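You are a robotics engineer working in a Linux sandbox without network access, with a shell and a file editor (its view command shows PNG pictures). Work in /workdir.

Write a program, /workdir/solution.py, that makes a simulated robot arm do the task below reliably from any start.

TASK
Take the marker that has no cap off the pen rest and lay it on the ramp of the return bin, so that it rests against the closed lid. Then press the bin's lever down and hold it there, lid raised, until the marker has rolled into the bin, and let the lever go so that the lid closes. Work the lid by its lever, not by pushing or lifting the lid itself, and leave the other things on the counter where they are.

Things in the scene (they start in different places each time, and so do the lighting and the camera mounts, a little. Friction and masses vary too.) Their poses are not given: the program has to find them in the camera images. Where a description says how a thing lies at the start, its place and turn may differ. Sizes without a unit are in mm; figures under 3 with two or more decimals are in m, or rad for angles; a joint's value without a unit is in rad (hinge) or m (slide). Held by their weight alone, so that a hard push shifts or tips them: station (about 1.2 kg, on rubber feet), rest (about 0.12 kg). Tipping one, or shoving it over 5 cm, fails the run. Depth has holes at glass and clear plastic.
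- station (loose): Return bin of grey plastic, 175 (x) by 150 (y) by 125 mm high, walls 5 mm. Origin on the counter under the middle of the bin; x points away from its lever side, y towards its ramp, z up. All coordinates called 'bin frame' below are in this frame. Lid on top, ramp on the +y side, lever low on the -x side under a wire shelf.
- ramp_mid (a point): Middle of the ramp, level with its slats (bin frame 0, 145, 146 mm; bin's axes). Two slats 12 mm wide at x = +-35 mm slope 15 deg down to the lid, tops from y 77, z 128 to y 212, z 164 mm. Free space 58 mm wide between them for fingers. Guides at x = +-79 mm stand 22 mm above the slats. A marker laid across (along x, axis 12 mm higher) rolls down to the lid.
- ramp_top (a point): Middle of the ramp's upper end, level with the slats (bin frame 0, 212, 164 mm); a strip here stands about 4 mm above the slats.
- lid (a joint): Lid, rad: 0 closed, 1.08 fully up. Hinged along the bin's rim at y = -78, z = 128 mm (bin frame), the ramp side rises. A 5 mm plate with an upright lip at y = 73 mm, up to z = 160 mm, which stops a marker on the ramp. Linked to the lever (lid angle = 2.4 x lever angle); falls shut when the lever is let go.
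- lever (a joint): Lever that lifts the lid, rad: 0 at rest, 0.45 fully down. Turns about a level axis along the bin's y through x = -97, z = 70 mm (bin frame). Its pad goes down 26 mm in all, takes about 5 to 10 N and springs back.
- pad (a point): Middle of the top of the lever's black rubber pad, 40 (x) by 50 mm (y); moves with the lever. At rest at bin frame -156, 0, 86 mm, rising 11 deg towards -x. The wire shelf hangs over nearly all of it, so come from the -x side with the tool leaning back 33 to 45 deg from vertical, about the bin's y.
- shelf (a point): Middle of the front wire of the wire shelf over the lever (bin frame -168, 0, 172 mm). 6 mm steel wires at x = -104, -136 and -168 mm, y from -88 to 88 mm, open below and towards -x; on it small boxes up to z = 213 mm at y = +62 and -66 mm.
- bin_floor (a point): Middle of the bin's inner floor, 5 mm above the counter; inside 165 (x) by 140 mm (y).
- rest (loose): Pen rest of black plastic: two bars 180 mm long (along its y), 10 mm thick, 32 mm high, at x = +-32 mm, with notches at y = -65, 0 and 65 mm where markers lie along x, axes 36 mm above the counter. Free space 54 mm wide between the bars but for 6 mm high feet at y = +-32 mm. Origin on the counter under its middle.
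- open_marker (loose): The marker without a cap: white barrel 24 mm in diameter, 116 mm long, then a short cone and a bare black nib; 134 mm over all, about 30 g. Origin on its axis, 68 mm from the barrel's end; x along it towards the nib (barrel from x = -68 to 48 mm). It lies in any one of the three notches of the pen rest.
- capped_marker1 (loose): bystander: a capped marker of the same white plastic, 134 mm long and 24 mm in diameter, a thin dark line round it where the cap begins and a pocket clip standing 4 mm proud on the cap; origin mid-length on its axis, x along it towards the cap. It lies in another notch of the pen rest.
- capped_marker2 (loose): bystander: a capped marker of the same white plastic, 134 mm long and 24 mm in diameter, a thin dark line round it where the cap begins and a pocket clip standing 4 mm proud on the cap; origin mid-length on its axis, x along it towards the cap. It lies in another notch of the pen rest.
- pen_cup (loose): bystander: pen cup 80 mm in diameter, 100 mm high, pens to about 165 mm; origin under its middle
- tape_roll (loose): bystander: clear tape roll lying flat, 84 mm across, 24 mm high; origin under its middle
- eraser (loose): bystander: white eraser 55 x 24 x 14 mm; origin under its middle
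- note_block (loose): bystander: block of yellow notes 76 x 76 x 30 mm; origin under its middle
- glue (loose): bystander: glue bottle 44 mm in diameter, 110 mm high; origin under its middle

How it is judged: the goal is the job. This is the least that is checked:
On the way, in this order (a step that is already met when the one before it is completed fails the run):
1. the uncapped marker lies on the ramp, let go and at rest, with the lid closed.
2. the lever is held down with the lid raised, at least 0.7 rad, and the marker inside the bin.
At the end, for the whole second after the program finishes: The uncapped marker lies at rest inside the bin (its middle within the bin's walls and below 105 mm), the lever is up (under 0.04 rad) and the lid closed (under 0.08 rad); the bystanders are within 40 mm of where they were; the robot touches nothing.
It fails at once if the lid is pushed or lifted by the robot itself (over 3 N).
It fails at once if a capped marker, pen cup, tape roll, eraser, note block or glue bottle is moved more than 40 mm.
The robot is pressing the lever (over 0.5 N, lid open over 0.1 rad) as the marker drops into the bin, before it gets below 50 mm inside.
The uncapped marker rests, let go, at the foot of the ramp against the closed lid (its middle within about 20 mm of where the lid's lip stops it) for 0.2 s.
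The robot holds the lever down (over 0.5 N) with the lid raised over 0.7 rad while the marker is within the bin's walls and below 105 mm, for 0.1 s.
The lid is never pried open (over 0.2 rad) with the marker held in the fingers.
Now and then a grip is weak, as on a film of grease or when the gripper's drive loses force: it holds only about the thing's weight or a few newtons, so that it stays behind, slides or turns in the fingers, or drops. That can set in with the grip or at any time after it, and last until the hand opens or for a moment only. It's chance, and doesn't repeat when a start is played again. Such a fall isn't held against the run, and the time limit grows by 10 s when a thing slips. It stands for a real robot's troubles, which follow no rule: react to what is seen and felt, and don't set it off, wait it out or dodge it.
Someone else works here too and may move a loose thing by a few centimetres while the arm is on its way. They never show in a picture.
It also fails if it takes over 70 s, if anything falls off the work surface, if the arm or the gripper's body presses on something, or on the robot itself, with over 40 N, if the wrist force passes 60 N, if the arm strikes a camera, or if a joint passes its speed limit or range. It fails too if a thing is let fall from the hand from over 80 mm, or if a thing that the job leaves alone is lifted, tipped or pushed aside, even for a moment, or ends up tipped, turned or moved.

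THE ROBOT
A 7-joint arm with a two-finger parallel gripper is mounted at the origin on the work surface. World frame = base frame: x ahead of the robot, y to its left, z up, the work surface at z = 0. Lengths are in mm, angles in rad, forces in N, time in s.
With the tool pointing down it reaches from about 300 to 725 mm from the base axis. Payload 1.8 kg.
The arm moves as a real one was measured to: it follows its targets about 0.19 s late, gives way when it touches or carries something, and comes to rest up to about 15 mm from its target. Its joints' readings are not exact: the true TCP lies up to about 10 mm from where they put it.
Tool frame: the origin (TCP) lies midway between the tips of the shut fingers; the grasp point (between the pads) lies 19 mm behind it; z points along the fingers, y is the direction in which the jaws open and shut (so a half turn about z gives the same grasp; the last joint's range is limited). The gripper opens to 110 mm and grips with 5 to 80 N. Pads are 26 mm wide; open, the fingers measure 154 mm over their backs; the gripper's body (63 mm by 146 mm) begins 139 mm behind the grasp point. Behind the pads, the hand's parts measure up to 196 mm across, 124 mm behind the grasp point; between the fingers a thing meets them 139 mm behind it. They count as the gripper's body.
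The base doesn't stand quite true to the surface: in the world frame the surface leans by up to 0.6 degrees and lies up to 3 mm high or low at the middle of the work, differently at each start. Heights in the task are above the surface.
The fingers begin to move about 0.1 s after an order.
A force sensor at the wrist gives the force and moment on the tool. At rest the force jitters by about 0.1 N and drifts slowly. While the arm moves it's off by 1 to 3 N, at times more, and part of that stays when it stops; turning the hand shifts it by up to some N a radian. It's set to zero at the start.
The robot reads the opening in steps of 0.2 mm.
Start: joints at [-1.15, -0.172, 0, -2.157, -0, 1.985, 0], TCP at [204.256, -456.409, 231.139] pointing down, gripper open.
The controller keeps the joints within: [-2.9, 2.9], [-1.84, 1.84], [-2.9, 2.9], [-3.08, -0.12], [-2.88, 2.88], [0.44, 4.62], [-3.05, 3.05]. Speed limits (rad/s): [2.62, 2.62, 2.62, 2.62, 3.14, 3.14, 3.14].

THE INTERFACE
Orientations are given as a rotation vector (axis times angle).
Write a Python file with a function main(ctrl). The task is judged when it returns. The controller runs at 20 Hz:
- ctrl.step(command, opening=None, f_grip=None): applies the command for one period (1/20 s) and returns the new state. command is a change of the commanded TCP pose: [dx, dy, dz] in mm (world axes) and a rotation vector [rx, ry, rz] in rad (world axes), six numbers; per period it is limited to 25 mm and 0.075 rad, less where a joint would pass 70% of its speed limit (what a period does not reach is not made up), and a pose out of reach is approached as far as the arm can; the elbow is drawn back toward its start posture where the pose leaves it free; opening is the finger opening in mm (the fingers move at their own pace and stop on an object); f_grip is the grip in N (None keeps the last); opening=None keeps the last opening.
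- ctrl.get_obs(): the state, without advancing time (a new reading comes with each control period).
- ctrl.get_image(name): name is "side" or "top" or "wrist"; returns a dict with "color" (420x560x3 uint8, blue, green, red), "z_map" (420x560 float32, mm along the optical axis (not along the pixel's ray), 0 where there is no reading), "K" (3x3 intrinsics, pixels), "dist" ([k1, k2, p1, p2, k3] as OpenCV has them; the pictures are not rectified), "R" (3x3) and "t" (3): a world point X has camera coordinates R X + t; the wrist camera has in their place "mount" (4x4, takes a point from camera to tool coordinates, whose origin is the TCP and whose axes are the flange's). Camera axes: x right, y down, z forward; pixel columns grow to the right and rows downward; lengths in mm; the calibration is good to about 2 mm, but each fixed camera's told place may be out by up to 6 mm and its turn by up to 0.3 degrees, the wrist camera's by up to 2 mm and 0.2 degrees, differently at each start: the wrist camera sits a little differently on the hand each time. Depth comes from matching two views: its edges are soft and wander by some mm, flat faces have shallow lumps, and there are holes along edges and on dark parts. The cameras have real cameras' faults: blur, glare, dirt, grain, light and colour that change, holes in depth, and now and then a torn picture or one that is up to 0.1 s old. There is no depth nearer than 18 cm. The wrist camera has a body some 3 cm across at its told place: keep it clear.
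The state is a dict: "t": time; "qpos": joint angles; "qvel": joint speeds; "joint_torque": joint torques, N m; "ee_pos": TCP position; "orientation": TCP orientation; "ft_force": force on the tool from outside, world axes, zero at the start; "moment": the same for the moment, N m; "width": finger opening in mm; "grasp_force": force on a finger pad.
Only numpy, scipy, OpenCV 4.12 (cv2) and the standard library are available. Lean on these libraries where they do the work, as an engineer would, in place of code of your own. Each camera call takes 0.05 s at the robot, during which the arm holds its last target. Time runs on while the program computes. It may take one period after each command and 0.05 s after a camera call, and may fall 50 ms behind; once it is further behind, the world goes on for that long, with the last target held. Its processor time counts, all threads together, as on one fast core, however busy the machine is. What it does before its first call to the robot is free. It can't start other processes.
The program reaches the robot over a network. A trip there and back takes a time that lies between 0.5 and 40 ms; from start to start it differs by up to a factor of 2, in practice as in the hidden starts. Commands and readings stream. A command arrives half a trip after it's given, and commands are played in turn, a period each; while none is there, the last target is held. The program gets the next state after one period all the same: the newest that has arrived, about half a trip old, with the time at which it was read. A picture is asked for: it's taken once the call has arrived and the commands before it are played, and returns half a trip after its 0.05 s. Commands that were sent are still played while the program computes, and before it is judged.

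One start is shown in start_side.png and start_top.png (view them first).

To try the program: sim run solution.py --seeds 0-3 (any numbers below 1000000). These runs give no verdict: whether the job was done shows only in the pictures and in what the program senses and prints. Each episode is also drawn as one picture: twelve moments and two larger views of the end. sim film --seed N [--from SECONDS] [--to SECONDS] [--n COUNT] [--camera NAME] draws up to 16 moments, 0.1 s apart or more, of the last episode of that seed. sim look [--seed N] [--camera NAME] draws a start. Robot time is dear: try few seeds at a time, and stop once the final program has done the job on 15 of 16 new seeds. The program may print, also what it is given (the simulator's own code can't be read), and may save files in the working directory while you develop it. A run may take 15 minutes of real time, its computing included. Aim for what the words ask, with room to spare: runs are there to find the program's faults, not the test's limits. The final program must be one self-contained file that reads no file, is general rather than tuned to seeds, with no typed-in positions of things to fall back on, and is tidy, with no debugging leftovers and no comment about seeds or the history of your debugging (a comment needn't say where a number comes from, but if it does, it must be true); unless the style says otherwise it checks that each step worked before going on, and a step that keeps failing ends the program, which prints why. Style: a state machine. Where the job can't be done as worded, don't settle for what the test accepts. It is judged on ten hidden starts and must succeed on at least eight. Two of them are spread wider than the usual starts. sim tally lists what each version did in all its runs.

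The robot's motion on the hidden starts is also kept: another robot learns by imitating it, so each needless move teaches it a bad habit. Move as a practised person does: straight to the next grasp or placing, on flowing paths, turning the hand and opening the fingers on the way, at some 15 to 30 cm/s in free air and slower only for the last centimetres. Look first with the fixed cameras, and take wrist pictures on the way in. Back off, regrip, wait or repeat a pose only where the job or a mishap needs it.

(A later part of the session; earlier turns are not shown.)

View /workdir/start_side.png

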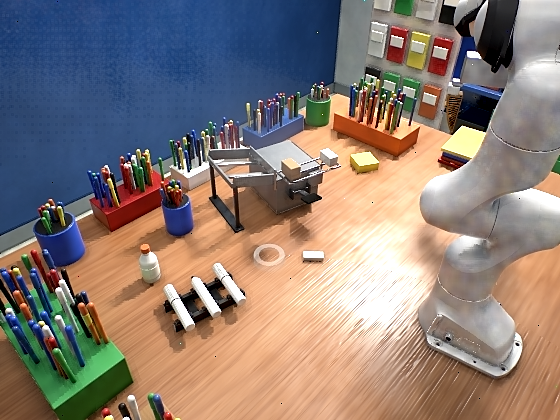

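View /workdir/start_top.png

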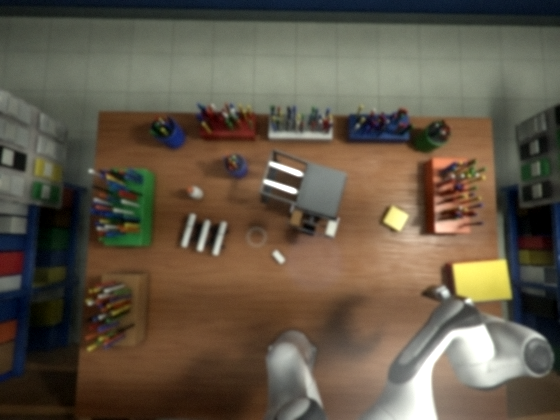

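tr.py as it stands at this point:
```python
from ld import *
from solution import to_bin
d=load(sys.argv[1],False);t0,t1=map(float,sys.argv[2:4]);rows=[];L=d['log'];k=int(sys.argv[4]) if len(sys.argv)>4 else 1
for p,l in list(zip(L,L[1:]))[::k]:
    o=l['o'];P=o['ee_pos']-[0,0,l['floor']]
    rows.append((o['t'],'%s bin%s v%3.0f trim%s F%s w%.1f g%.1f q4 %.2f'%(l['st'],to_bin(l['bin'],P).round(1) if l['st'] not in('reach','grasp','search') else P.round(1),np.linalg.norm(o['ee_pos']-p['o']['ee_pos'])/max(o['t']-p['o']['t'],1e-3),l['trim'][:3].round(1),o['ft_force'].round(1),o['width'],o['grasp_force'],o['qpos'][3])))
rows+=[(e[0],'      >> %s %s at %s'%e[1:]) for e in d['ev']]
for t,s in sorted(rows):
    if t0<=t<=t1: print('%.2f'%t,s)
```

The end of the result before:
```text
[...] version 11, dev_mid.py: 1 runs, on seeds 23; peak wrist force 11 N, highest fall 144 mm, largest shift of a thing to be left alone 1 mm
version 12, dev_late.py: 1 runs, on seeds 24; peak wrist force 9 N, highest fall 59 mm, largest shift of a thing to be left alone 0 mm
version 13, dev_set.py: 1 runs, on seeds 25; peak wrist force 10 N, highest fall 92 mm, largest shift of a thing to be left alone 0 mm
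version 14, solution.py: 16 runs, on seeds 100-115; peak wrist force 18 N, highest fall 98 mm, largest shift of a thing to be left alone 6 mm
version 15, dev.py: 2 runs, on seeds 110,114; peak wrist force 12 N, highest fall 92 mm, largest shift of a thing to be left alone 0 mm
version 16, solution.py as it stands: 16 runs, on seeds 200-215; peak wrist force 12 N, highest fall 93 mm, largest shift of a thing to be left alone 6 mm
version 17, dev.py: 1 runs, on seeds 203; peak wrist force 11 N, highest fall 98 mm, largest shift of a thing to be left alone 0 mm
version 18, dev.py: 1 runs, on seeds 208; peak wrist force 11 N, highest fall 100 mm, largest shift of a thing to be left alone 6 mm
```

```bash
cd /workdir && sed -n 345,432p p2.py; python3 tr.py 227702920 4.5 8.6
```

```bash
cd /workdir && sim film --seed 208 --from 2 --to 9 --n 16 --camera top; cat rec.py
```

```text
        x, y, z, yaw, pitch = self.marker.value
        pose = np.array([x, y, z, yaw, pitch - np.clip(pitch, -0.04, 0.04), 0.0])
        pose[:3] += hand_rotation(pose).apply([style.shift, 0.0, style.depth])
        pose[2] = max(pose[2], 3.0 + 13.0 * abs(np.sin(pose[4])))
        return pose

    def lay_pose(self):
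        """Where the hand is when the marker lies level across the slats."""
        tilt = self.held.value[3]
        spot = from_bin(self.bin.value, marker_on_ramp(LAY_Y))
        pose = np.r_[spot, self.bin.value[3], np.clip(tilt, -0.03, 0.03) - tilt, 0.0]
        pose[:3] -= hand_rotation(pose).apply(self.held.value[:3])
        return pose

    @cached_property
    def lever_roll(self):
        """Leaning straight back would fold the elbow to its stop, so the wrist also swings sideways,
        to the side on which it is further from the base."""
        turn = self.bin.value[3] - bearing(self.bin.value)
        side = 1.0 if turn > -0.04 else -1.0
        return side * np.clip(0.62 - 1.1 * side * turn, 0.0, 0.48)

    def lever_path(self):
        """Waypoints from over the shelf to the pad pressed down, by name."""
        roll = self.lever_roll

        def point(x, y, z, lean, rolled=1.0):
            return lambda: np.r_[from_bin(self.bin.value, [x, y, z]), self.bin.value[3], lean, rolled * roll]

        return SimpleNamespace(
            over_shelf=point(-140, 50, 250, 0.15, 0.4),
            before_shelf=point(-215, 0, 212, 0.3, 0.8),
            gate=point(-192, 0, 145, 0.48),
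            under_shelf=point(PRESS_X - 5, 0, PRESS_TOUCH_Z + 12, PRESS_LEAN),
            over_pad=point(PRESS_X, 0, PRESS_TOUCH_Z + 5, PRESS_LEAN),
            down=point(PRESS_X, 0, PRESS_DOWN_Z, PRESS_LEAN))

    # -- small moves

    def line_up(self, gate, track, *estimates):
        """Go on only when the targets have been seen twice in one place and the hand is on its path."""
        arm = self.arm
        deadline = arm.time + 2.5
        while arm.time < deadline:
            if all(e.steady(arm.time) for e in estimates) and np.linalg.norm(arm.miss[:2]) < 9:
                return True
            arm.advance(gate(), MEDIUM)
            track(self.glance(every=3))
        return False

    def rise_to(self, height, speed=MEDIUM):
        pose = raised(self.arm.lead, -self.arm.floor)
        pose[2] = max(pose[2], height)
        self.arm.move((lambda: pose, speed))

    def open_fingers(self, opening):
        """Open, and wait only until the marker is free."""
        self.arm.opening = opening
        for _ in range(15):
            self.arm.tick()
            if self.arm.obs["width"] > 26:
                break

    def leave_lever(self):
        """Let the pad come up, then draw out from under the shelf."""
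        arm, path = self.arm, self.lever_path()
        for _ in arm.travel((path.over_pad, SLOW), (path.gate, MEDIUM)):
            if arm.pose[2] > PRESS_TOUCH_Z:
                arm.trim_axes = EVERY_AXIS
        arm.trim_axes = EVERY_AXIS
        arm.hold(0.5)

    # -- states

    def survey(self):
        """Find the bin, the pen rest and the likeliest notch with the fixed cameras."""
        top, side = self.fixed_view("top"), self.fixed_view("side")
        if top is None or side is None:
            return self.retry(self.survey, "the counter is not seen")
        self.layout = Layout([top, side])
        bin_pose, rest = self.layout.find_bin(), self.layout.find_rest()
        if bin_pose is None or rest is None:
            return self.retry(self.survey, "the bin or the pen rest is not found")
        fits = [pose for view in (top, side) if (pose := self.model.fit(view, bin_pose, search=16)) is not None]
        self.bin = Estimate(np.mean(fits or [bin_pose], axis=0))

        sticks = self.markers_near(side, rest, 140)

4.55       >> marker [389.34 483.86  35.28   0.24  -0.  ] at [365.45 353.97 224.83   0.24   0.01   0.01]
4.60 reach bin[367.4 362.5 220. ] v190 trim[5.4 0.8 0.7] F[ 0.5 -0.2  0.7] w52.1 g0.0 q4 -2.12
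4.65 reach bin[368.1 370.8 214.6] v199 trim[5.3 1.3 1.4] F[ 1.   0.2 -0.6] w52.1 g0.0 q4 -2.11
4.70 reach bin[368.8 378.1 209.2] v183 trim[5.4 1.7 2.1] F[ 1.  -0.1  0.6] w52.1 g0.0 q4 -2.09
4.75 reach bin[370.3 385.3 203.8] v181 trim[5.7 2.2 2.7] F[0.7 0.2 0.8] w52.1 g0.0 q4 -2.08
4.81       >> marker [386.67 475.48  35.44   0.25  -0.  ] at [372.6  394.36 198.42   0.24   0.01   0.  ]
4.86 reach bin[374.6 403.1 192.6] v204 trim[6.  2.6 3.3] F[ 0.9  0.5 -0. ] w52.1 g0.0 q4 -2.05
4.91 reach bin[375.4 412.  186.8] v214 trim[6.1 2.9 3.6] F[1.7 1.2 1.2] w52.1 g0.0 q4 -2.03
4.96 reach bin[376.2 420.  181.1] v197 trim[6.4 3.  3.7] F[0.4 1.  0.2] w52.1 g0.0 q4 -2.01
5.01 reach bin[377.7 427.7 175.5] v192 trim[6.7 3.1 3.8] F[-0.   1.5 -0.1] w52.1 g0.0 q4 -2.00
5.07       >> marker [387.24 476.24  35.68   0.25   0.  ] at [379.78 436.67 168.79   0.24   0.     0.  ]
5.12 reach bin[381.5 444.2 162.6] v197 trim[7.1 3.1 3.8] F[ 1.   1.9 -0.6] w52.1 g0.0 q4 -1.96
5.17 reach bin[382.3 450.8 156.2] v184 trim[7.3 3.1 3.7] F[ 1.8  2.4 -0.9] w52.1 g0.0 q4 -1.94
5.22 reach bin[383.  456.1 150.1] v163 trim[7.5 3.1 3.8] F[1.2 0.8 0.5] w52.1 g0.0 q4 -1.93
5.27 reach bin[384.  460.5 144. ] v152 trim[7.8 3.2 3.8] F[ 1.6  1.6 -0. ] w52.1 g0.0 q4 -1.92
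5.33       >> marker [385.65 475.81  35.59   0.24  -0.01] at [385.31 464.71 136.4    0.25  -0.01   0.01]
5.38 reach bin[386.2 467.5 129.9] v144 trim[8.  3.5 4. ] F[1.3 0.9 0.4] w52.1 g0.0 q4 -1.91
5.42 reach bin[386.6 469.4 123.8] v129 trim[8.1 4.1 4.3] F[ 1.9  0.5 -0. ] w52.1 g0.0 q4 -1.91
5.47 reach bin[386.8 470.7 118.3] v113 trim[8.1 4.8 4.6] F[ 1.3  1.4 -0.3] w52.1 g0.0 q4 -1.90
5.53 reach bin[387.2 471.7 113.2] v105 trim[8.1 5.5 4.7] F[1.5 0.8 0.1] w52.1 g0.0 q4 -1.90
5.58       >> marker [384.95 475.71  35.57   0.25  -0.01] at [387.96 473.03 107.21   0.25  -0.02   0.01]
5.63 reach bin[388.6 474.3 102.1] v105 trim[8.  6.1 4.7] F[1.5 1.  0.8] w52.1 g0.0 q4 -1.90
5.68 reach bin[388.7 475.5  97.1] v103 trim[7.7 6.3 4.7] F[ 1.4  1.2 -0.5] w52.1 g0.0 q4 -1.90
5.73 reach bin[388.6 476.6  92.4] v 96 trim[7.4 6.3 4.7] F[ 1.   1.7 -0.4] w52.1 g0.0 q4 -1.90
5.78 reach bin[388.8 477.8  87.8] v 95 trim[7.1 6.2 4.6] F[ 1.7  1.4 -0.2] w52.1 g0.0 q4 -1.90
5.84       >> marker [384.75 476.1   35.68   0.25  -0.01] at [389.03 479.12  81.66   0.25  -0.02   0.01]
5.89 reach bin[389.1 479.8  76.5] v102 trim[6.8 5.8 4.5] F[1.8 0.4 0.5] w52.1 g0.0 q4 -1.91
5.94 reach bin[388.8 480.1  71.5] v100 trim[6.4 5.2 4.4] F[ 1.4  0.2 -0. ] w52.1 g0.0 q4 -1.91
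5.99 reach bin[388.4 480.   67. ] v 90 trim[6.  4.5 4.3] F[ 1.7 -0.  -0.6] w52.1 g0.0 q4 -1.91
6.04 reach bin[388.2 479.8  62.8] v 84 trim[5.7 3.8 4.2] F[1.5 0.1 0.2] w52.1 g0.0 q4 -1.92
6.10       >> marker [384.69 475.97  35.73   0.24  -0.01] at [388.15 479.02  58.13   0.25  -0.02   0.01]
6.15 reach bin[388.1 478.1  54.4] v 79 trim[5.4 3.2 4.1] F[ 1.7  1.3 -0.1] w52.1 g0.0 q4 -1.93
6.20 reach bin[387.9 477.1  51.1] v 68 trim[5.1 2.8 4. ] F[2.  0.7 0.3] w52.1 g0.0 q4 -1.93
6.25 reach bin[387.7 476.3  48.5] v 56 trim[4.8 2.6 3.8] F[ 1.3  0.3 -0.2] w52.1 g0.0 q4 -1.94
6.30 reach bin[387.6 475.7  46.1] v 49 trim[4.5 2.5 3.7] F[2.  0.5 0.3] w52.1 g0.0 q4 -1.94
6.36       >> marker [385.01 476.64  35.51   0.24  -0.  ] at [387.7  475.24  43.05   0.24  -0.02   0.01]
6.41 reach bin[387.6 475.1  40.6] v 48 trim[4.3 2.6 3.5] F[1.8 1.1 0.5] w52.1 g0.0 q4 -1.95
6.46 reach bin[387.3 475.   38.3] v 47 trim[4.  2.7 3.3] F[1.9 0.9 0.2] w52.1 g0.0 q4 -1.95
6.51 reach bin[386.9 475.1  36.2] v 44 trim[3.7 2.8 3.1] F[ 1.1  1.4 -0.4] w52.1 g0.0 q4 -1.95
6.56 reach bin[386.7 475.4  34. ] v 43 trim[3.5 2.9 2.8] F[ 0.8  1.2 -0.3] w52.1 g0.0 q4 -1.96
6.61 reach bin[386.5 475.6  31.8] v 45 trim[3.3 3.  2.6] F[1.3 1.3 0.1] w52.1 g0.0 q4 -1.96
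6.66 reach bin[386.4 475.8  29.6] v 45 trim[3.2 3.1 2.2] F[1.2 1.2 0.4] w52.1 g0.0 q4 -1.96
6.71 reach bin[386.2 476.   27.4] v 45 trim[3.  3.1 1.8] F[1.3 1.1 0.7] w52.1 g0.0 q4 -1.96
6.76 reach bin[386.2 476.1  25.3] v 42 trim[2.8 3.1 1.5] F[1.2 1.2 0.2] w52.1 g0.0 q4 -1.96
6.81 reach bin[386.3 476.1  23.4] v 37 trim[2.7 3.1 1.3] F[ 1.4  1.4 -0.1] w52.1 g0.0 q4 -1.96
6.86 grasp bin[386.5 475.9  21.9] v 31 trim[2.5 3.1 1. ] F[ 1.3  1.3 -0.3] w52.1 g0.0 q4 -1.96
6.91 grasp bin[386.7 475.8  20.7] v 24 trim[2.2 3.1 0.7] F[ 1.2  1.  -0.1] w52.1 g0.0 q4 -1.96
6.96 grasp bin[387.  475.6  20. ] v 17 trim[1.9 3.2 0.4] F[ 1.7  1.3 -0.4] w45.2 g0.0 q4 -1.96
7.01 grasp bin[387.4 475.4  19.5] v 12 trim[1.6 3.3 0.2] F[ 1.7  1.4 -0. ] w29.1 g0.1 q4 -1.96
7.06 grasp bin[387.7 475.8  19.4] v 11 trim[1.2 3.5 0. ] F[0.8 0.6 3.4] w21.2 g25.0 q4 -1.96
7.11 grasp bin[387.7 475.9  19.3] v  2 trim[ 0.8  3.5 -0.1] F[0.5 0.1 4.8] w21.2 g25.0 q4 -1.96
7.16 carry bin[-247.5  505.    17.6] v  1 trim[ 0.3  3.6 -0.2] F[ 1.1 -0.1  5. ] w21.2 g25.0 q4 -1.96
7.21 carry bin[-247.5  505.    17.6] v  0 trim[-0.1  3.7 -0.3] F[0.7 0.1 4.6] w21.2 g25.0 q4 -1.96
7.26 carry bin[-247.5  505.    17.6] v  1 trim[-0.6  3.8 -0.4] F[1.1 0.1 4.3] w21.2 g25.0 q4 -1.96
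7.31 carry bin[-247.5  505.1   17.7] v  1 trim[-1.   3.9 -0.6] F[1.5 0.3 3.7] w21.2 g25.0 q4 -1.96
7.36 carry bin[-247.6  505.1   17.7] v  2 trim[-1.5  3.9 -0.7] F[1.7 0.7 2.8] w21.2 g25.0 q4 -1.96
7.41 carry bin[-247.6  505.2   17.8] v  2 trim[-2.   4.  -0.8] F[1.9 0.7 1.6] w21.2 g25.0 q4 -1.96
7.46 carry bin[-247.7  505.3   18.1] v  6 trim[-2.4  4.  -0.9] F[1.3 0.6 0.5] w21.2 g25.0 q4 -1.96
7.51 carry bin[-247.9  505.7   18.6] v 15 trim[-2.8  4.1 -0.8] F[1.5 0.4 0.2] w21.2 g25.0 q4 -1.96
7.56 carry bin[-248.1  506.5   19.9] v 30 trim[-3.2  4.  -0.6] F[ 1.   0.7 -0.7] w21.2 g25.0 q4 -1.96
7.61 carry bin[-248.   507.7   22.2] v 53 trim[-3.6  3.8 -0.3] F[ 1.2  1.1 -0.6] w21.2 g25.0 q4 -1.96
7.66 carry bin[-247.9  508.8   25.9] v 76 trim[-3.9  3.4 -0.1] F[ 1.3  0.6 -1.2] w21.2 g25.0 q4 -1.96
7.71 carry bin[-247.8  509.1   30.9] v101 trim[-4.3  2.9  0.1] F[ 1.7  0.2 -2.2] w21.2 g25.0 q4 -1.96
7.76 carry bin[-247.7  509.    37.3] v127 trim[-4.7  2.3  0.3] F[ 2.6  1.1 -1.5] w21.2 g25.0 q4 -1.96
7.81 carry bin[-247.4  508.4   44.7] v149 trim[-5.1  1.7  0.4] F[ 2.3  2.  -1.7] w21.2 g25.0 q4 -1.96
7.86 carry bin[-246.8  507.4   52.7] v163 trim[-5.4  1.2  0.5] F[ 1.9  1.8 -1.9] w21.2 g25.0 q4 -1.95
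7.91 carry bin[-245.7  505.7   61.1] v171 trim[-5.8  0.9  0.6] F[ 2.1  3.  -0.7] w21.2 g25.0 q4 -1.95
7.96 carry bin[-244.2  503.1   69.4] v178 trim[-6.2  0.7  0.7] F[ 0.9  2.  -1.3] w21.2 g25.0 q4 -1.95
8.01 carry bin[-241.7  499.6   77.7] v186 trim[-6.7  0.8  0.9] F[ 0.6  1.5 -0.7] w21.2 g25.0 q4 -1.95
8.06 carry bin[-238.5  495.2   85.9] v196 trim[-7.3  1.1  1.1] F[0.3 1.4 0.3] w21.2 g25.0 q4 -1.95
8.11 carry bin[-234.4  490.1   93.9] v208 trim[-7.9  1.4  1.5] F[ 1.7  1.7 -0.3] w21.2 g25.0 q4 -1.95
8.16 carry bin[-229.7  484.1  101.8] v220 trim[-8.6  1.6  1.9] F[ 2.   0.1 -0.5] w21.2 g25.0 q4 -1.95
8.21 carry bin[-224.4  477.3  109.8] v235 trim[-9.3  1.6  2.2] F[ 1.1  0.7 -0.9] w21.2 g25.0 q4 -1.95
8.26 carry bin[-218.6  469.6  117.9] v251 trim[-10.    1.4   2.4] F[ 1.7  2.4 -0. ] w21.2 g25.0 q4 -1.95
8.31 carry bin[-212.5  461.1  126.1] v266 trim[-10.9   1.1   2.5] F[1.5 1.4 0.7] w21.2 g25.0 q4 -1.95
8.36 carry bin[-206.2  451.7  134.3] v278 trim[-11.7   0.7   2.5] F[ 0.8  0.8 -0.8] w21.2 g25.0 q4 -1.96
8.41 carry bin[-199.9  441.7  142.4] v287 trim[-12.6   0.2   2.5] F[ 1.5  1.1 -0.8] w21.2 g25.0 q4 -1.96
8.46 carry bin[-193.8  431.2  150.3] v291 trim[-13.5  -0.3   2.5] F[ 2.4  1.5 -1.3] w21.2 g25.0 q4 -1.96
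8.51 carry bin[-188.   420.3  158.2] v292 trim[-14.3  -0.6   2.5] F[ 2.9  1.3 -0.8] w21.2 g25.0 q4 -1.97
8.56 carry bin[-182.5  409.3  166. ] v291 trim[-15.1  -0.9   2.6] F[ 0.9 -0.3 -0.3] w21.2 g25.0 q4 -1.97
```

```text
picture: /workdir/pics/part_20_208.png


# ---- development recorder
import pickle, time as _time
def main(ctrl):
    log=[];pics=[];ev=[];J={}
    np.set_printoptions(precision=2,suppress=True,linewidth=200)
    class C:
        def get_obs(s): return ctrl.get_obs()
        def step(s,c,**k):
            o=ctrl.step(c,**k);j=J['j'];a=j.arm
            log.append(dict(o=o,c=c,lead=a.lead.copy(),trim=a.trim.copy(),floor=a.floor,st=J['s'],bin=j.bin.value.copy()));return o
        def get_image(s,n):
            a=ctrl.get_obs();im=ctrl.get_image(n);j=J['j']
            pics.append((J['s'],im,a,ctrl.get_obs(),None if j.bin is None else j.bin.value.copy()));return im
    j=J['j']=Job(C())
    up=Estimate.update
    def upd(s,v,now):
        up(s,v,now);ev.append((round(now,2),'bin' if s is j.bin else 'marker' if s is j.marker else 'held',np.array(v),j.arm.pose))
    Estimate.update=upd
    for nm in('ramp_foot','lid_top'):
        def w(view,f=getattr(j,nm),nm=nm):
            r=f(view);ev.append((round(j.arm.time,2),nm,np.array(r),j.arm.pose));return r
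        setattr(j,nm,w)
    state=j.survey;tl=[]
    if 'HOOK' in globals(): HOOK(j)
    try:
        while state:
            J['s']=state.__name__;tl.append('%s@%.1f'%(J['s'],j.arm.time));state=state()
    except Failure as e: print('stopped',e)
    except Exception:
        import traceback;print(traceback.format_exc())
    f='/workdir/data/r_%d.pkl'%(_time.time()*1000%1e9)
    print(' '.join(tl),'\n',f,'bin',j.bin.value,'marker',j.marker.value,'held',j.held and j.held.value,'q4min %.2f'%min(l['o']['qpos'][3] for l in log))
    pickle.dump(dict(log=log,ev=ev,n=len(pics)),open(f,'wb'))
    for i in range(0,len(pics),25): pickle.dump(pics[i:i+25],open(f+'.%d'%(i//25),'wb'))
```

View /workdir/pics/part_20_208.png

```bash
cd /workdir && python3 tr.py 227702920 0 5 | grep '>>'; cat ld.py; cat t3.py
```

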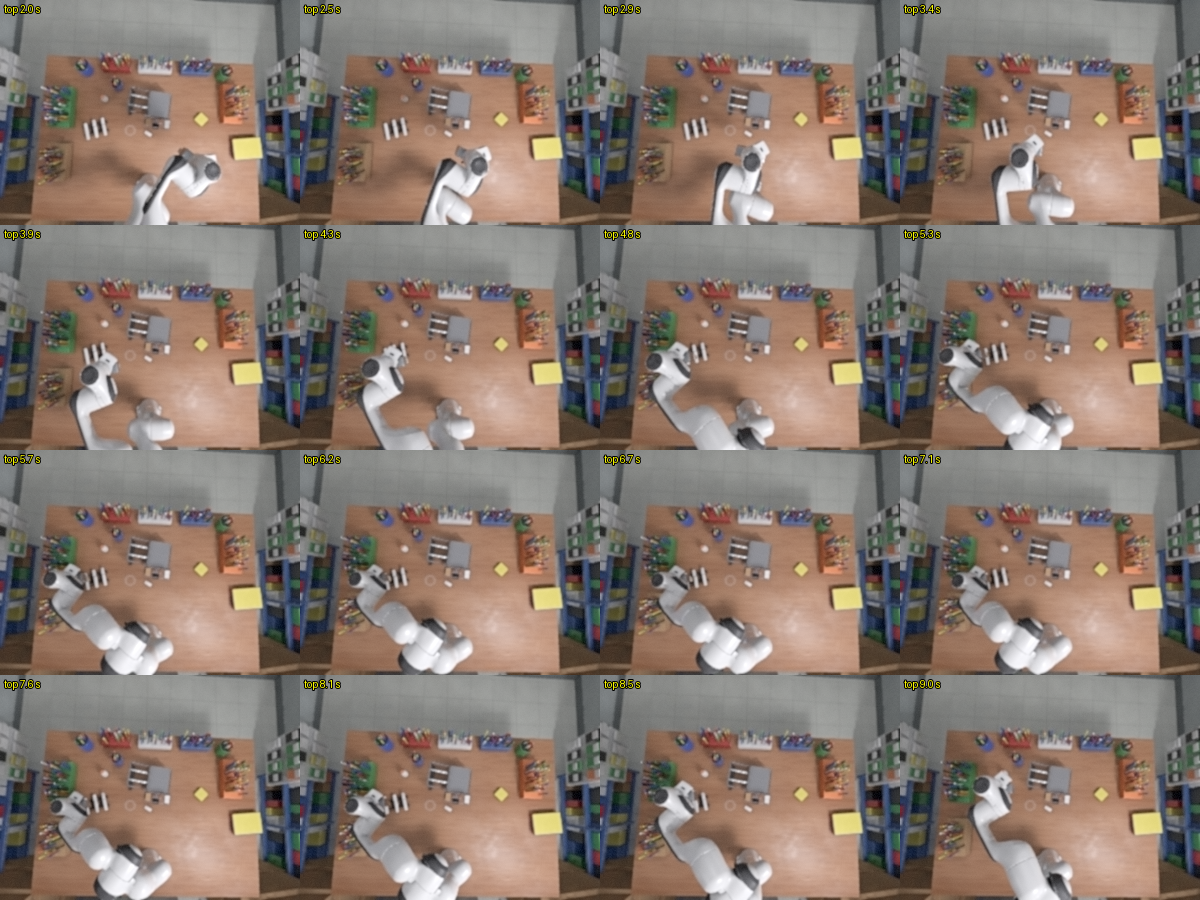

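```text
3.77       >> marker [389.02 473.64  35.24   0.23   0.  ] at [327.77 215.02 231.11   0.12   0.02  -0.  ]
4.03       >> marker [388.82 472.54  35.3    0.25   0.  ] at [336.52 268.39 235.64   0.21   0.01   0.01]
4.29       >> marker [389.88 473.91  35.51   0.25  -0.  ] at [354.   311.2  238.37   0.24   0.01   0.01]
4.55       >> marker [389.34 483.86  35.28   0.24  -0.  ] at [365.45 353.97 224.83   0.24   0.01   0.01]
4.81       >> marker [386.67 475.48  35.44   0.25  -0.  ] at [372.6  394.36 198.42   0.24   0.01   0.  ]
import pickle,glob,numpy as np,sys,cv2
np.set_printoptions(precision=2,suppress=True,linewidth=200)
def load(f,pics=True):
    if not f.endswith('pkl'): f=glob.glob('/workdir/data/r_*%s.pkl'%f)[0]
    d=pickle.load(open(f,'rb'))
    if pics: d['pics']=[p for i in range((d['n']+24)//25) for p in pickle.load(open(f+'.%d'%i,'rb'))]
    return d
def sheet(pics,name='v.png',cols=4,depth=True,sc=.8):
    l=[]
    for tag,im,a,b,_ in pics:
        c=im['color'].copy();cv2.putText(c,tag+' %.2f'%b['t'],(5,410),0,.7,(0,255,0),2);l.append(c)
        if depth:
            z=im['z_map'];lo,hi=np.percentile(z[z>0],[1,90]);c=cv2.applyColorMap(np.clip((z-lo)/(hi-lo)*255,0,255).astype('uint8'),cv2.COLORMAP_TURBO);c[z==0]=0;l.append(c)
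    while len(l)%cols:l.append(l[0]*0)
    cv2.imwrite(name,cv2.resize(np.vstack([np.hstack(l[i:i+cols]) for i in range(0,len(l),cols)]),None,fx=sc,fy=sc,interpolation=cv2.INTER_AREA))
from ld import *
from solution import *
def wv(im,a,b):
    w=np.clip(1-0.035/(b['t']-a['t']),0,1)
    Ra,Rb=Rotation.from_rotvec(a['orientation']),Rotation.from_rotvec(b['orientation'])
    return View(im,a['ee_pos']+w*(b['ee_pos']-a['ee_pos']),(Rotation.from_rotvec(w*(Rb*Ra.inv()).as_rotvec())*Ra).as_matrix(),b['width'])
if __name__=='__main__':
  P=load(sys.argv[1])['pics'];T=[]
  for tag,im,a,b,_ in [P[i] for i in (2,4,8,12)]+[p for p in P if p[0]=='carry'][:4]:
    v=wv(im,a,b);keep=(v.points[...,2]<70) if tag=='reach' else (abs(v.in_tool[...,1])<16)&(v.in_tool[...,2]<0)
    for s in find_sticks(v,keep):
        if s.centre[2]<8: continue
        al,off=split_axis(s.points,s.centre,s.axis);r=np.linalg.norm(off,axis=1);c=np.zeros((110,600,3),'uint8')
        for g in(-67,-48,0,49,58,67):cv2.line(c,(300+4*g,0),(300+4*g,110),(0,0,120))
        c[np.clip(100-5*r,0,109).astype(int),np.clip(300+4*al,0,599).astype(int)]=255;cv2.putText(c,'%s %.2f nib%d'%(tag,b['t'],s.nib),(200,100),0,.5,(0,255,0));T.append(c)
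  while len(T)%3:T.append(T[0]*0)
  cv2.imwrite('v.png',np.vstack([np.hstack(T[i:i+3]) for i in range(0,len(T),3)]))
```

```bash
cd /workdir && cat > lift.py <<'E'
from ld import *
for f in sys.argv[1:]:
    try: d=load(f,False)
    except Exception: continue
    L=d['log'];g=[i for i,l in enumerate(L) if l['st']=='carry']
    if not g: continue
    i=g[0];p0=L[i]['o']['ee_pos'];r=p0[:2]/np.linalg.norm(p0[:2]);t=np.array([-r[1],r[0]]);M=np.array([r,t])
    m=[e for e in d['ev'] if e[1]=='marker' and e[0]<L[i]['o']['t']][-1][2];ac=np.array([-np.sin(m[3]),np.cos(m[3])])
    P=np.array([l['o']['ee_pos']-p0 for l in L[i:i+25]]);z=np.maximum.accumulate(P[:,2])
    at=lambda h:np.array([np.interp(h,z,P[:,k]) for k in(0,1)])
    h=[e[2][1] for e in d['ev'] if e[1]=='held']
    j=[k for k,l in enumerate(L) if l['st']=='grasp'][0]
    print(f[-13:-4],'R%.0f'%np.linalg.norm(p0[:2]),'err@close',(M@(p0[:2]-m[:2])).round(1),'across %.1f'%(ac@(p0[:2]-m[:2])),'heldy %.1f'%(np.median(h) if h else np.nan),'lift r,t @3',(M@at(3)).round(1),'@8',(M@at(8)).round(1),'@15',(M@at(15)).round(1),'across@6 %.1f'%(ac@at(6)),'dtrim',(M@(L[i+8]['trim']-L[j]['trim'])[:2]).round(1))
E
python3 lift.py $(ls -t old/r_*.pkl | head -26) data/r_*.pkl
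python3 - <<'E'
from ld import *
P=load('227702920')['pics'];P=[p for p in P if 5.7<p[3]['t']<9.3 and 'mount' in p[1]];sheet(P[:6],cols=3,depth=False)
E
```

```text
227603665 R552 err@close [ 1.  -1.4] across -0.4 heldy 1.3 lift r,t @3 [ 1.7 -0.7] @8 [ 2.9 -1.2] @15 [ 3.1 -1.6] across@6 0.9 dtrim [-2.1  2.3]
227058870 R563 err@close [ 1.1 -1.5] across -0.6 heldy 0.6 lift r,t @3 [ 1.7 -0.8] @8 [ 3.1 -1.3] @15 [ 3.4 -1.7] across@6 0.7 dtrim [-2.2  2.3]
227056355 R537 err@close [1.  0.1] across 0.6 heldy 0.9 lift r,t @3 [ 1.6 -1.9] @8 [ 2.8 -3.3] @15 [ 3.  -4.2] across@6 -0.9 dtrim [-1.8  0.3]
226416990 R546 err@close [ 0.6 -1. ] across -0.8 heldy -0.6 lift r,t @3 [ 1.6 -1.6] @8 [ 2.8 -2.9] @15 [ 3.2 -3.8] across@6 -1.4 dtrim [-1.5  1.1]
226293453 R542 err@close [ 0.7 -0.7] across 0.1 heldy -1.0 lift r,t @3 [ 1.7 -1.5] @8 [ 2.8 -2.6] @15 [ 3.  -3.2] across@6 0.4 dtrim [-1.9  1.1]
226228590 R494 err@close [0.1 0.3] across 0.3 heldy 1.2 lift r,t @3 [ 1.6 -2.4] @8 [ 2.6 -4.3] @15 [ 3.  -5.6] across@6 -1.6 dtrim [-0.8 -0.4]
226113686 R604 err@close [ 1.7 -1.2] across -0.6 heldy 1.5 lift r,t @3 [ 1.6 -0.7] @8 [ 3.2 -1. ] @15 [ 3.4 -1.4] across@6 0.0 dtrim [-2.8  2.3]
226017695 R657 err@close [ 1.4 -1. ] across 0.6 heldy 0.9 lift r,t @3 [1.3 2. ] @8 [2.9 2. ] @15 [3.7 1.7] across@6 3.1 dtrim [-2.8  1.9]
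225791308 R511 err@close [-0.1  0.1] across 0.1 heldy 0.9 lift r,t @3 [ 1.7 -1.4] @8 [ 2.9 -3.1] @15 [ 3.5 -4.7] across@6 -1.9 dtrim [-0.7  0.1]
225786173 R519 err@close [ 0.5 -0.3] across -0.1 heldy 0.2 lift r,t @3 [ 1.7 -2.5] @8 [ 2.6 -4.2] @15 [ 2.9 -5.2] across@6 -2.1 dtrim [-1.4 -0.1]
225716203 R616 err@close [ 0.9 -1.9] across -0.9 heldy 1.4 lift r,t @3 [1.4 0.9] @8 [3.1 1.4] @15 [3.6 1.4] across@6 2.6 dtrim [-2.2  4.3]
225711769 R543 err@close [ 0.9 -1.7] across -0.1 heldy 1.9 lift r,t @3 [ 1.8 -0.8] @8 [ 2.7 -0.9] @15 [ 3.1 -1.1] across@6 1.6 dtrim [-2.   2.6]
225711517 R526 err@close [ 0.3 -0.1] across 0.2 heldy 1.3 lift r,t @3 [ 1.6 -2.4] @8 [ 2.8 -4.1] @15 [ 3.2 -5. ] across@6 -0.7 dtrim [-1.2 -0.1]
225704345 R481 err@close [0.1 0.2] across 0.2 heldy 0.5 lift r,t @3 [ 1.6 -1.8] @8 [ 2.4 -3.5] @15 [ 2.9 -5.1] across@6 -1.6 dtrim [-0.7 -0.3]
225542245 R526 err@close [0.6 0. ] across 0.5 heldy 1.3 lift r,t @3 [ 1.6 -2.5] @8 [ 2.8 -4.3] @15 [ 3.  -5.3] across@6 -0.9 dtrim [-1.4 -0.3]
225531049 R543 err@close [ 0.9 -1.8] across -0.2 heldy 1.7 lift r,t @3 [ 1.7 -0.6] @8 [ 2.8 -1. ] @15 [ 2.8 -1.3] across@6 1.7 dtrim [-2.3  2.3]
225528529 R478 err@close [ 0.1 -0.5] across -0.4 heldy 0.7 lift r,t @3 [ 1.6 -1. ] @8 [ 2.4 -2.4] @15 [ 2.9 -3.9] across@6 -1.2 dtrim [-0.5  0.5]
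225524252 R481 err@close [0.1 0.2] across 0.2 heldy 0.7 lift r,t @3 [ 1.6 -1.8] @8 [ 2.5 -3.5] @15 [ 2.9 -5.1] across@6 -1.6 dtrim [-0.7 -0.3]
225065687 R544 err@close [0.4 0.3] across 0.5 heldy 1.2 lift r,t @3 [ 1.7 -0.7] @8 [ 2.7 -1.1] @15 [ 2.7 -1.5] across@6 1.7 dtrim [-2.4  1.9]
225013547 R531 err@close [-1.9  1. ] across 0.1 heldy 0.8 lift r,t @3 [ 1.7 -1.8] @8 [ 3.1 -3.7] @15 [ 3.7 -5.3] across@6 -1.5 dtrim [-0.5 -0.5]
225012175 R526 err@close [-1.3  0. ] across -0.9 heldy 1.0 lift r,t @3 [ 1.8 -0.4] @8 [ 3.2 -1.4] @15 [ 3.9 -2.3] across@6 1.3 dtrim [0.1 2.1]
225010589 R536 err@close [-0.7  0.7] across 0.0 heldy 0.3 lift r,t @3 [ 1.6 -0.7] @8 [ 2.9 -1.9] @15 [ 3.4 -2.9] across@6 0.4 dtrim [-0.8  1.5]
225007617 R521 err@close [-0.7  1.2] across 0.4 heldy 1.0 lift r,t @3 [ 1.6 -2.5] @8 [ 2.5 -4.2] @15 [ 2.8 -5.1] across@6 -1.2 dtrim [-1.5 -0.1]
224947002 R613 err@close [ 0.1 -1.3] across -1.0 heldy -0.5 lift r,t @3 [1.4 1. ] @8 [3.2 1.6] @15 [3.8 1.6] across@6 2.7 dtrim [-2.4  4.2]
227702920 R614 err@close [ 1.1 -2.6] across -1.4 heldy 2.0 lift r,t @3 [1.3 1.5] @8 [2.9 2.4] @15 [3.3 2.5] across@6 3.1 dtrim [-2.9  5. ]
```

View /workdir/v.png

```bash
cd /workdir && sim film --seed 208 --from 6.8 --to 8.3 --n 16 --camera wrist
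```

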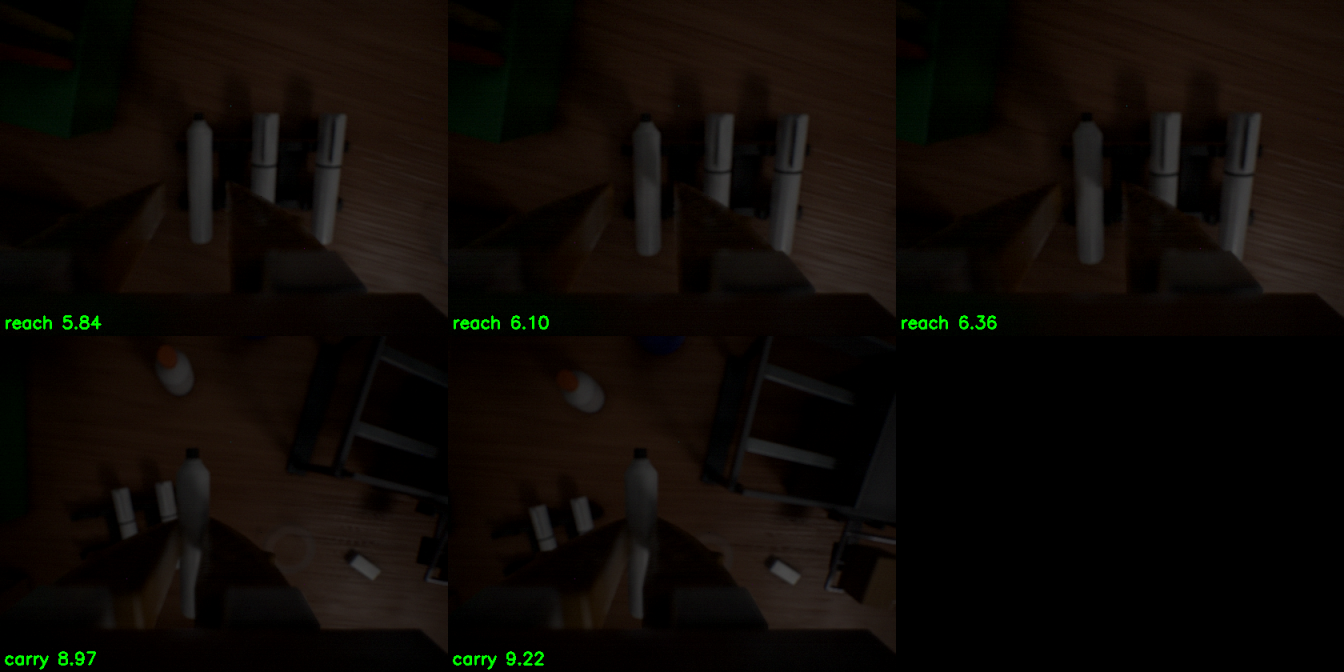

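```text
picture: /workdir/pics/part_21_208.png
```

View /workdir/pics/part_21_208.png

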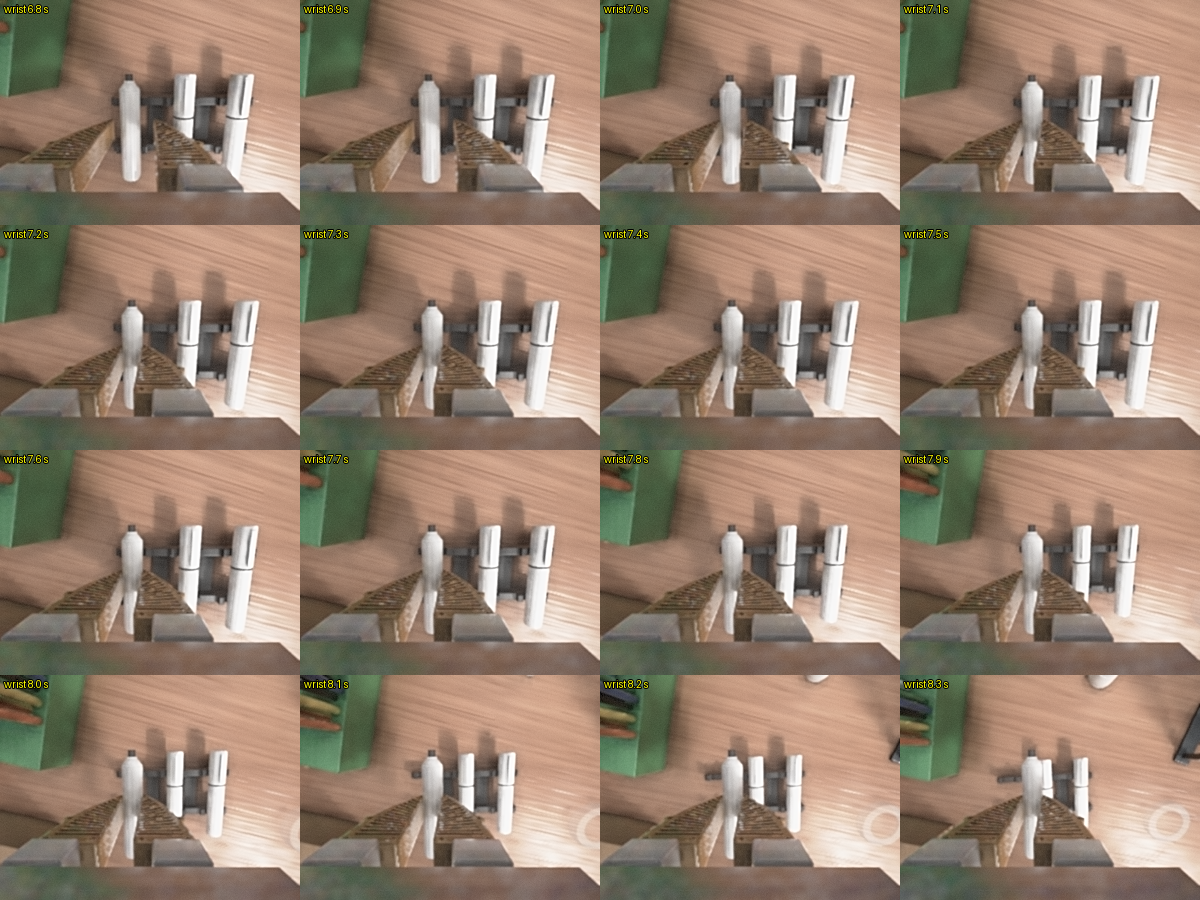

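```bash
cd /workdir && cat solution.py > dev_nolever.py && cat >> dev_nolever.py <<'E'

def main(ctrl):
    job = Job(ctrl); state = job.survey
    while state.__name__ != "approach_lever":
        state = state()
    job.arm.hold(1.0)
    print("stopped before the lever")
E
sim run dev_nolever.py --seeds 208; sim tally | tail -5
grep -nE "seed|open\(|pickle|debug|TODO|/workdir" solution.py; grep -n "^import\|^from\|print(" solution.py; wc -l solution.py
```

```text
seed 208: ran (14.99 s, 0.33 s of it while the program computed)
  peaks (forces smoothed over 0.04 s; joint_speed as a share of its limit): {'wrist_N': 4.86, 'joint_speed': 0.27}
  printed:
    stopped before the lever
seed 208 drawn, picture: /workdir/pics/film_73_208.png
1 run
version 15, dev.py: 2 runs, on seeds 110,114; peak wrist force 12 N, highest fall 92 mm, largest shift of a thing to be left alone 0 mm
version 16, solution.py as it stands: 16 runs, on seeds 200-215; peak wrist force 12 N, highest fall 93 mm, largest shift of a thing to be left alone 6 mm
version 17, dev.py: 1 runs, on seeds 203; peak wrist force 11 N, highest fall 98 mm, largest shift of a thing to be left alone 0 mm
version 18, dev.py: 1 runs, on seeds 208; peak wrist force 11 N, highest fall 100 mm, largest shift of a thing to be left alone 6 mm
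version 19, dev_nolever.py: 1 runs, on seeds 208; peak wrist force 5 N, highest fall 0 mm, largest shift of a thing to be left alone 5 mm
1104:    def hold_open(self):
6:from collections import Counter, deque
7:from dataclasses import dataclass
8:from functools import cached_property
9:from itertools import chain, product
10:from types import SimpleNamespace
12:import cv2
13:import numpy as np
14:from scipy.spatial.transform import Rotation
694:        print(f"{self.arm.time:.1f} s: {reason}")
1121:                    print("done: the marker is in the bin and the lid is closed")
1221:        print(f"stopped: {reason}")
1221 solution.py
```

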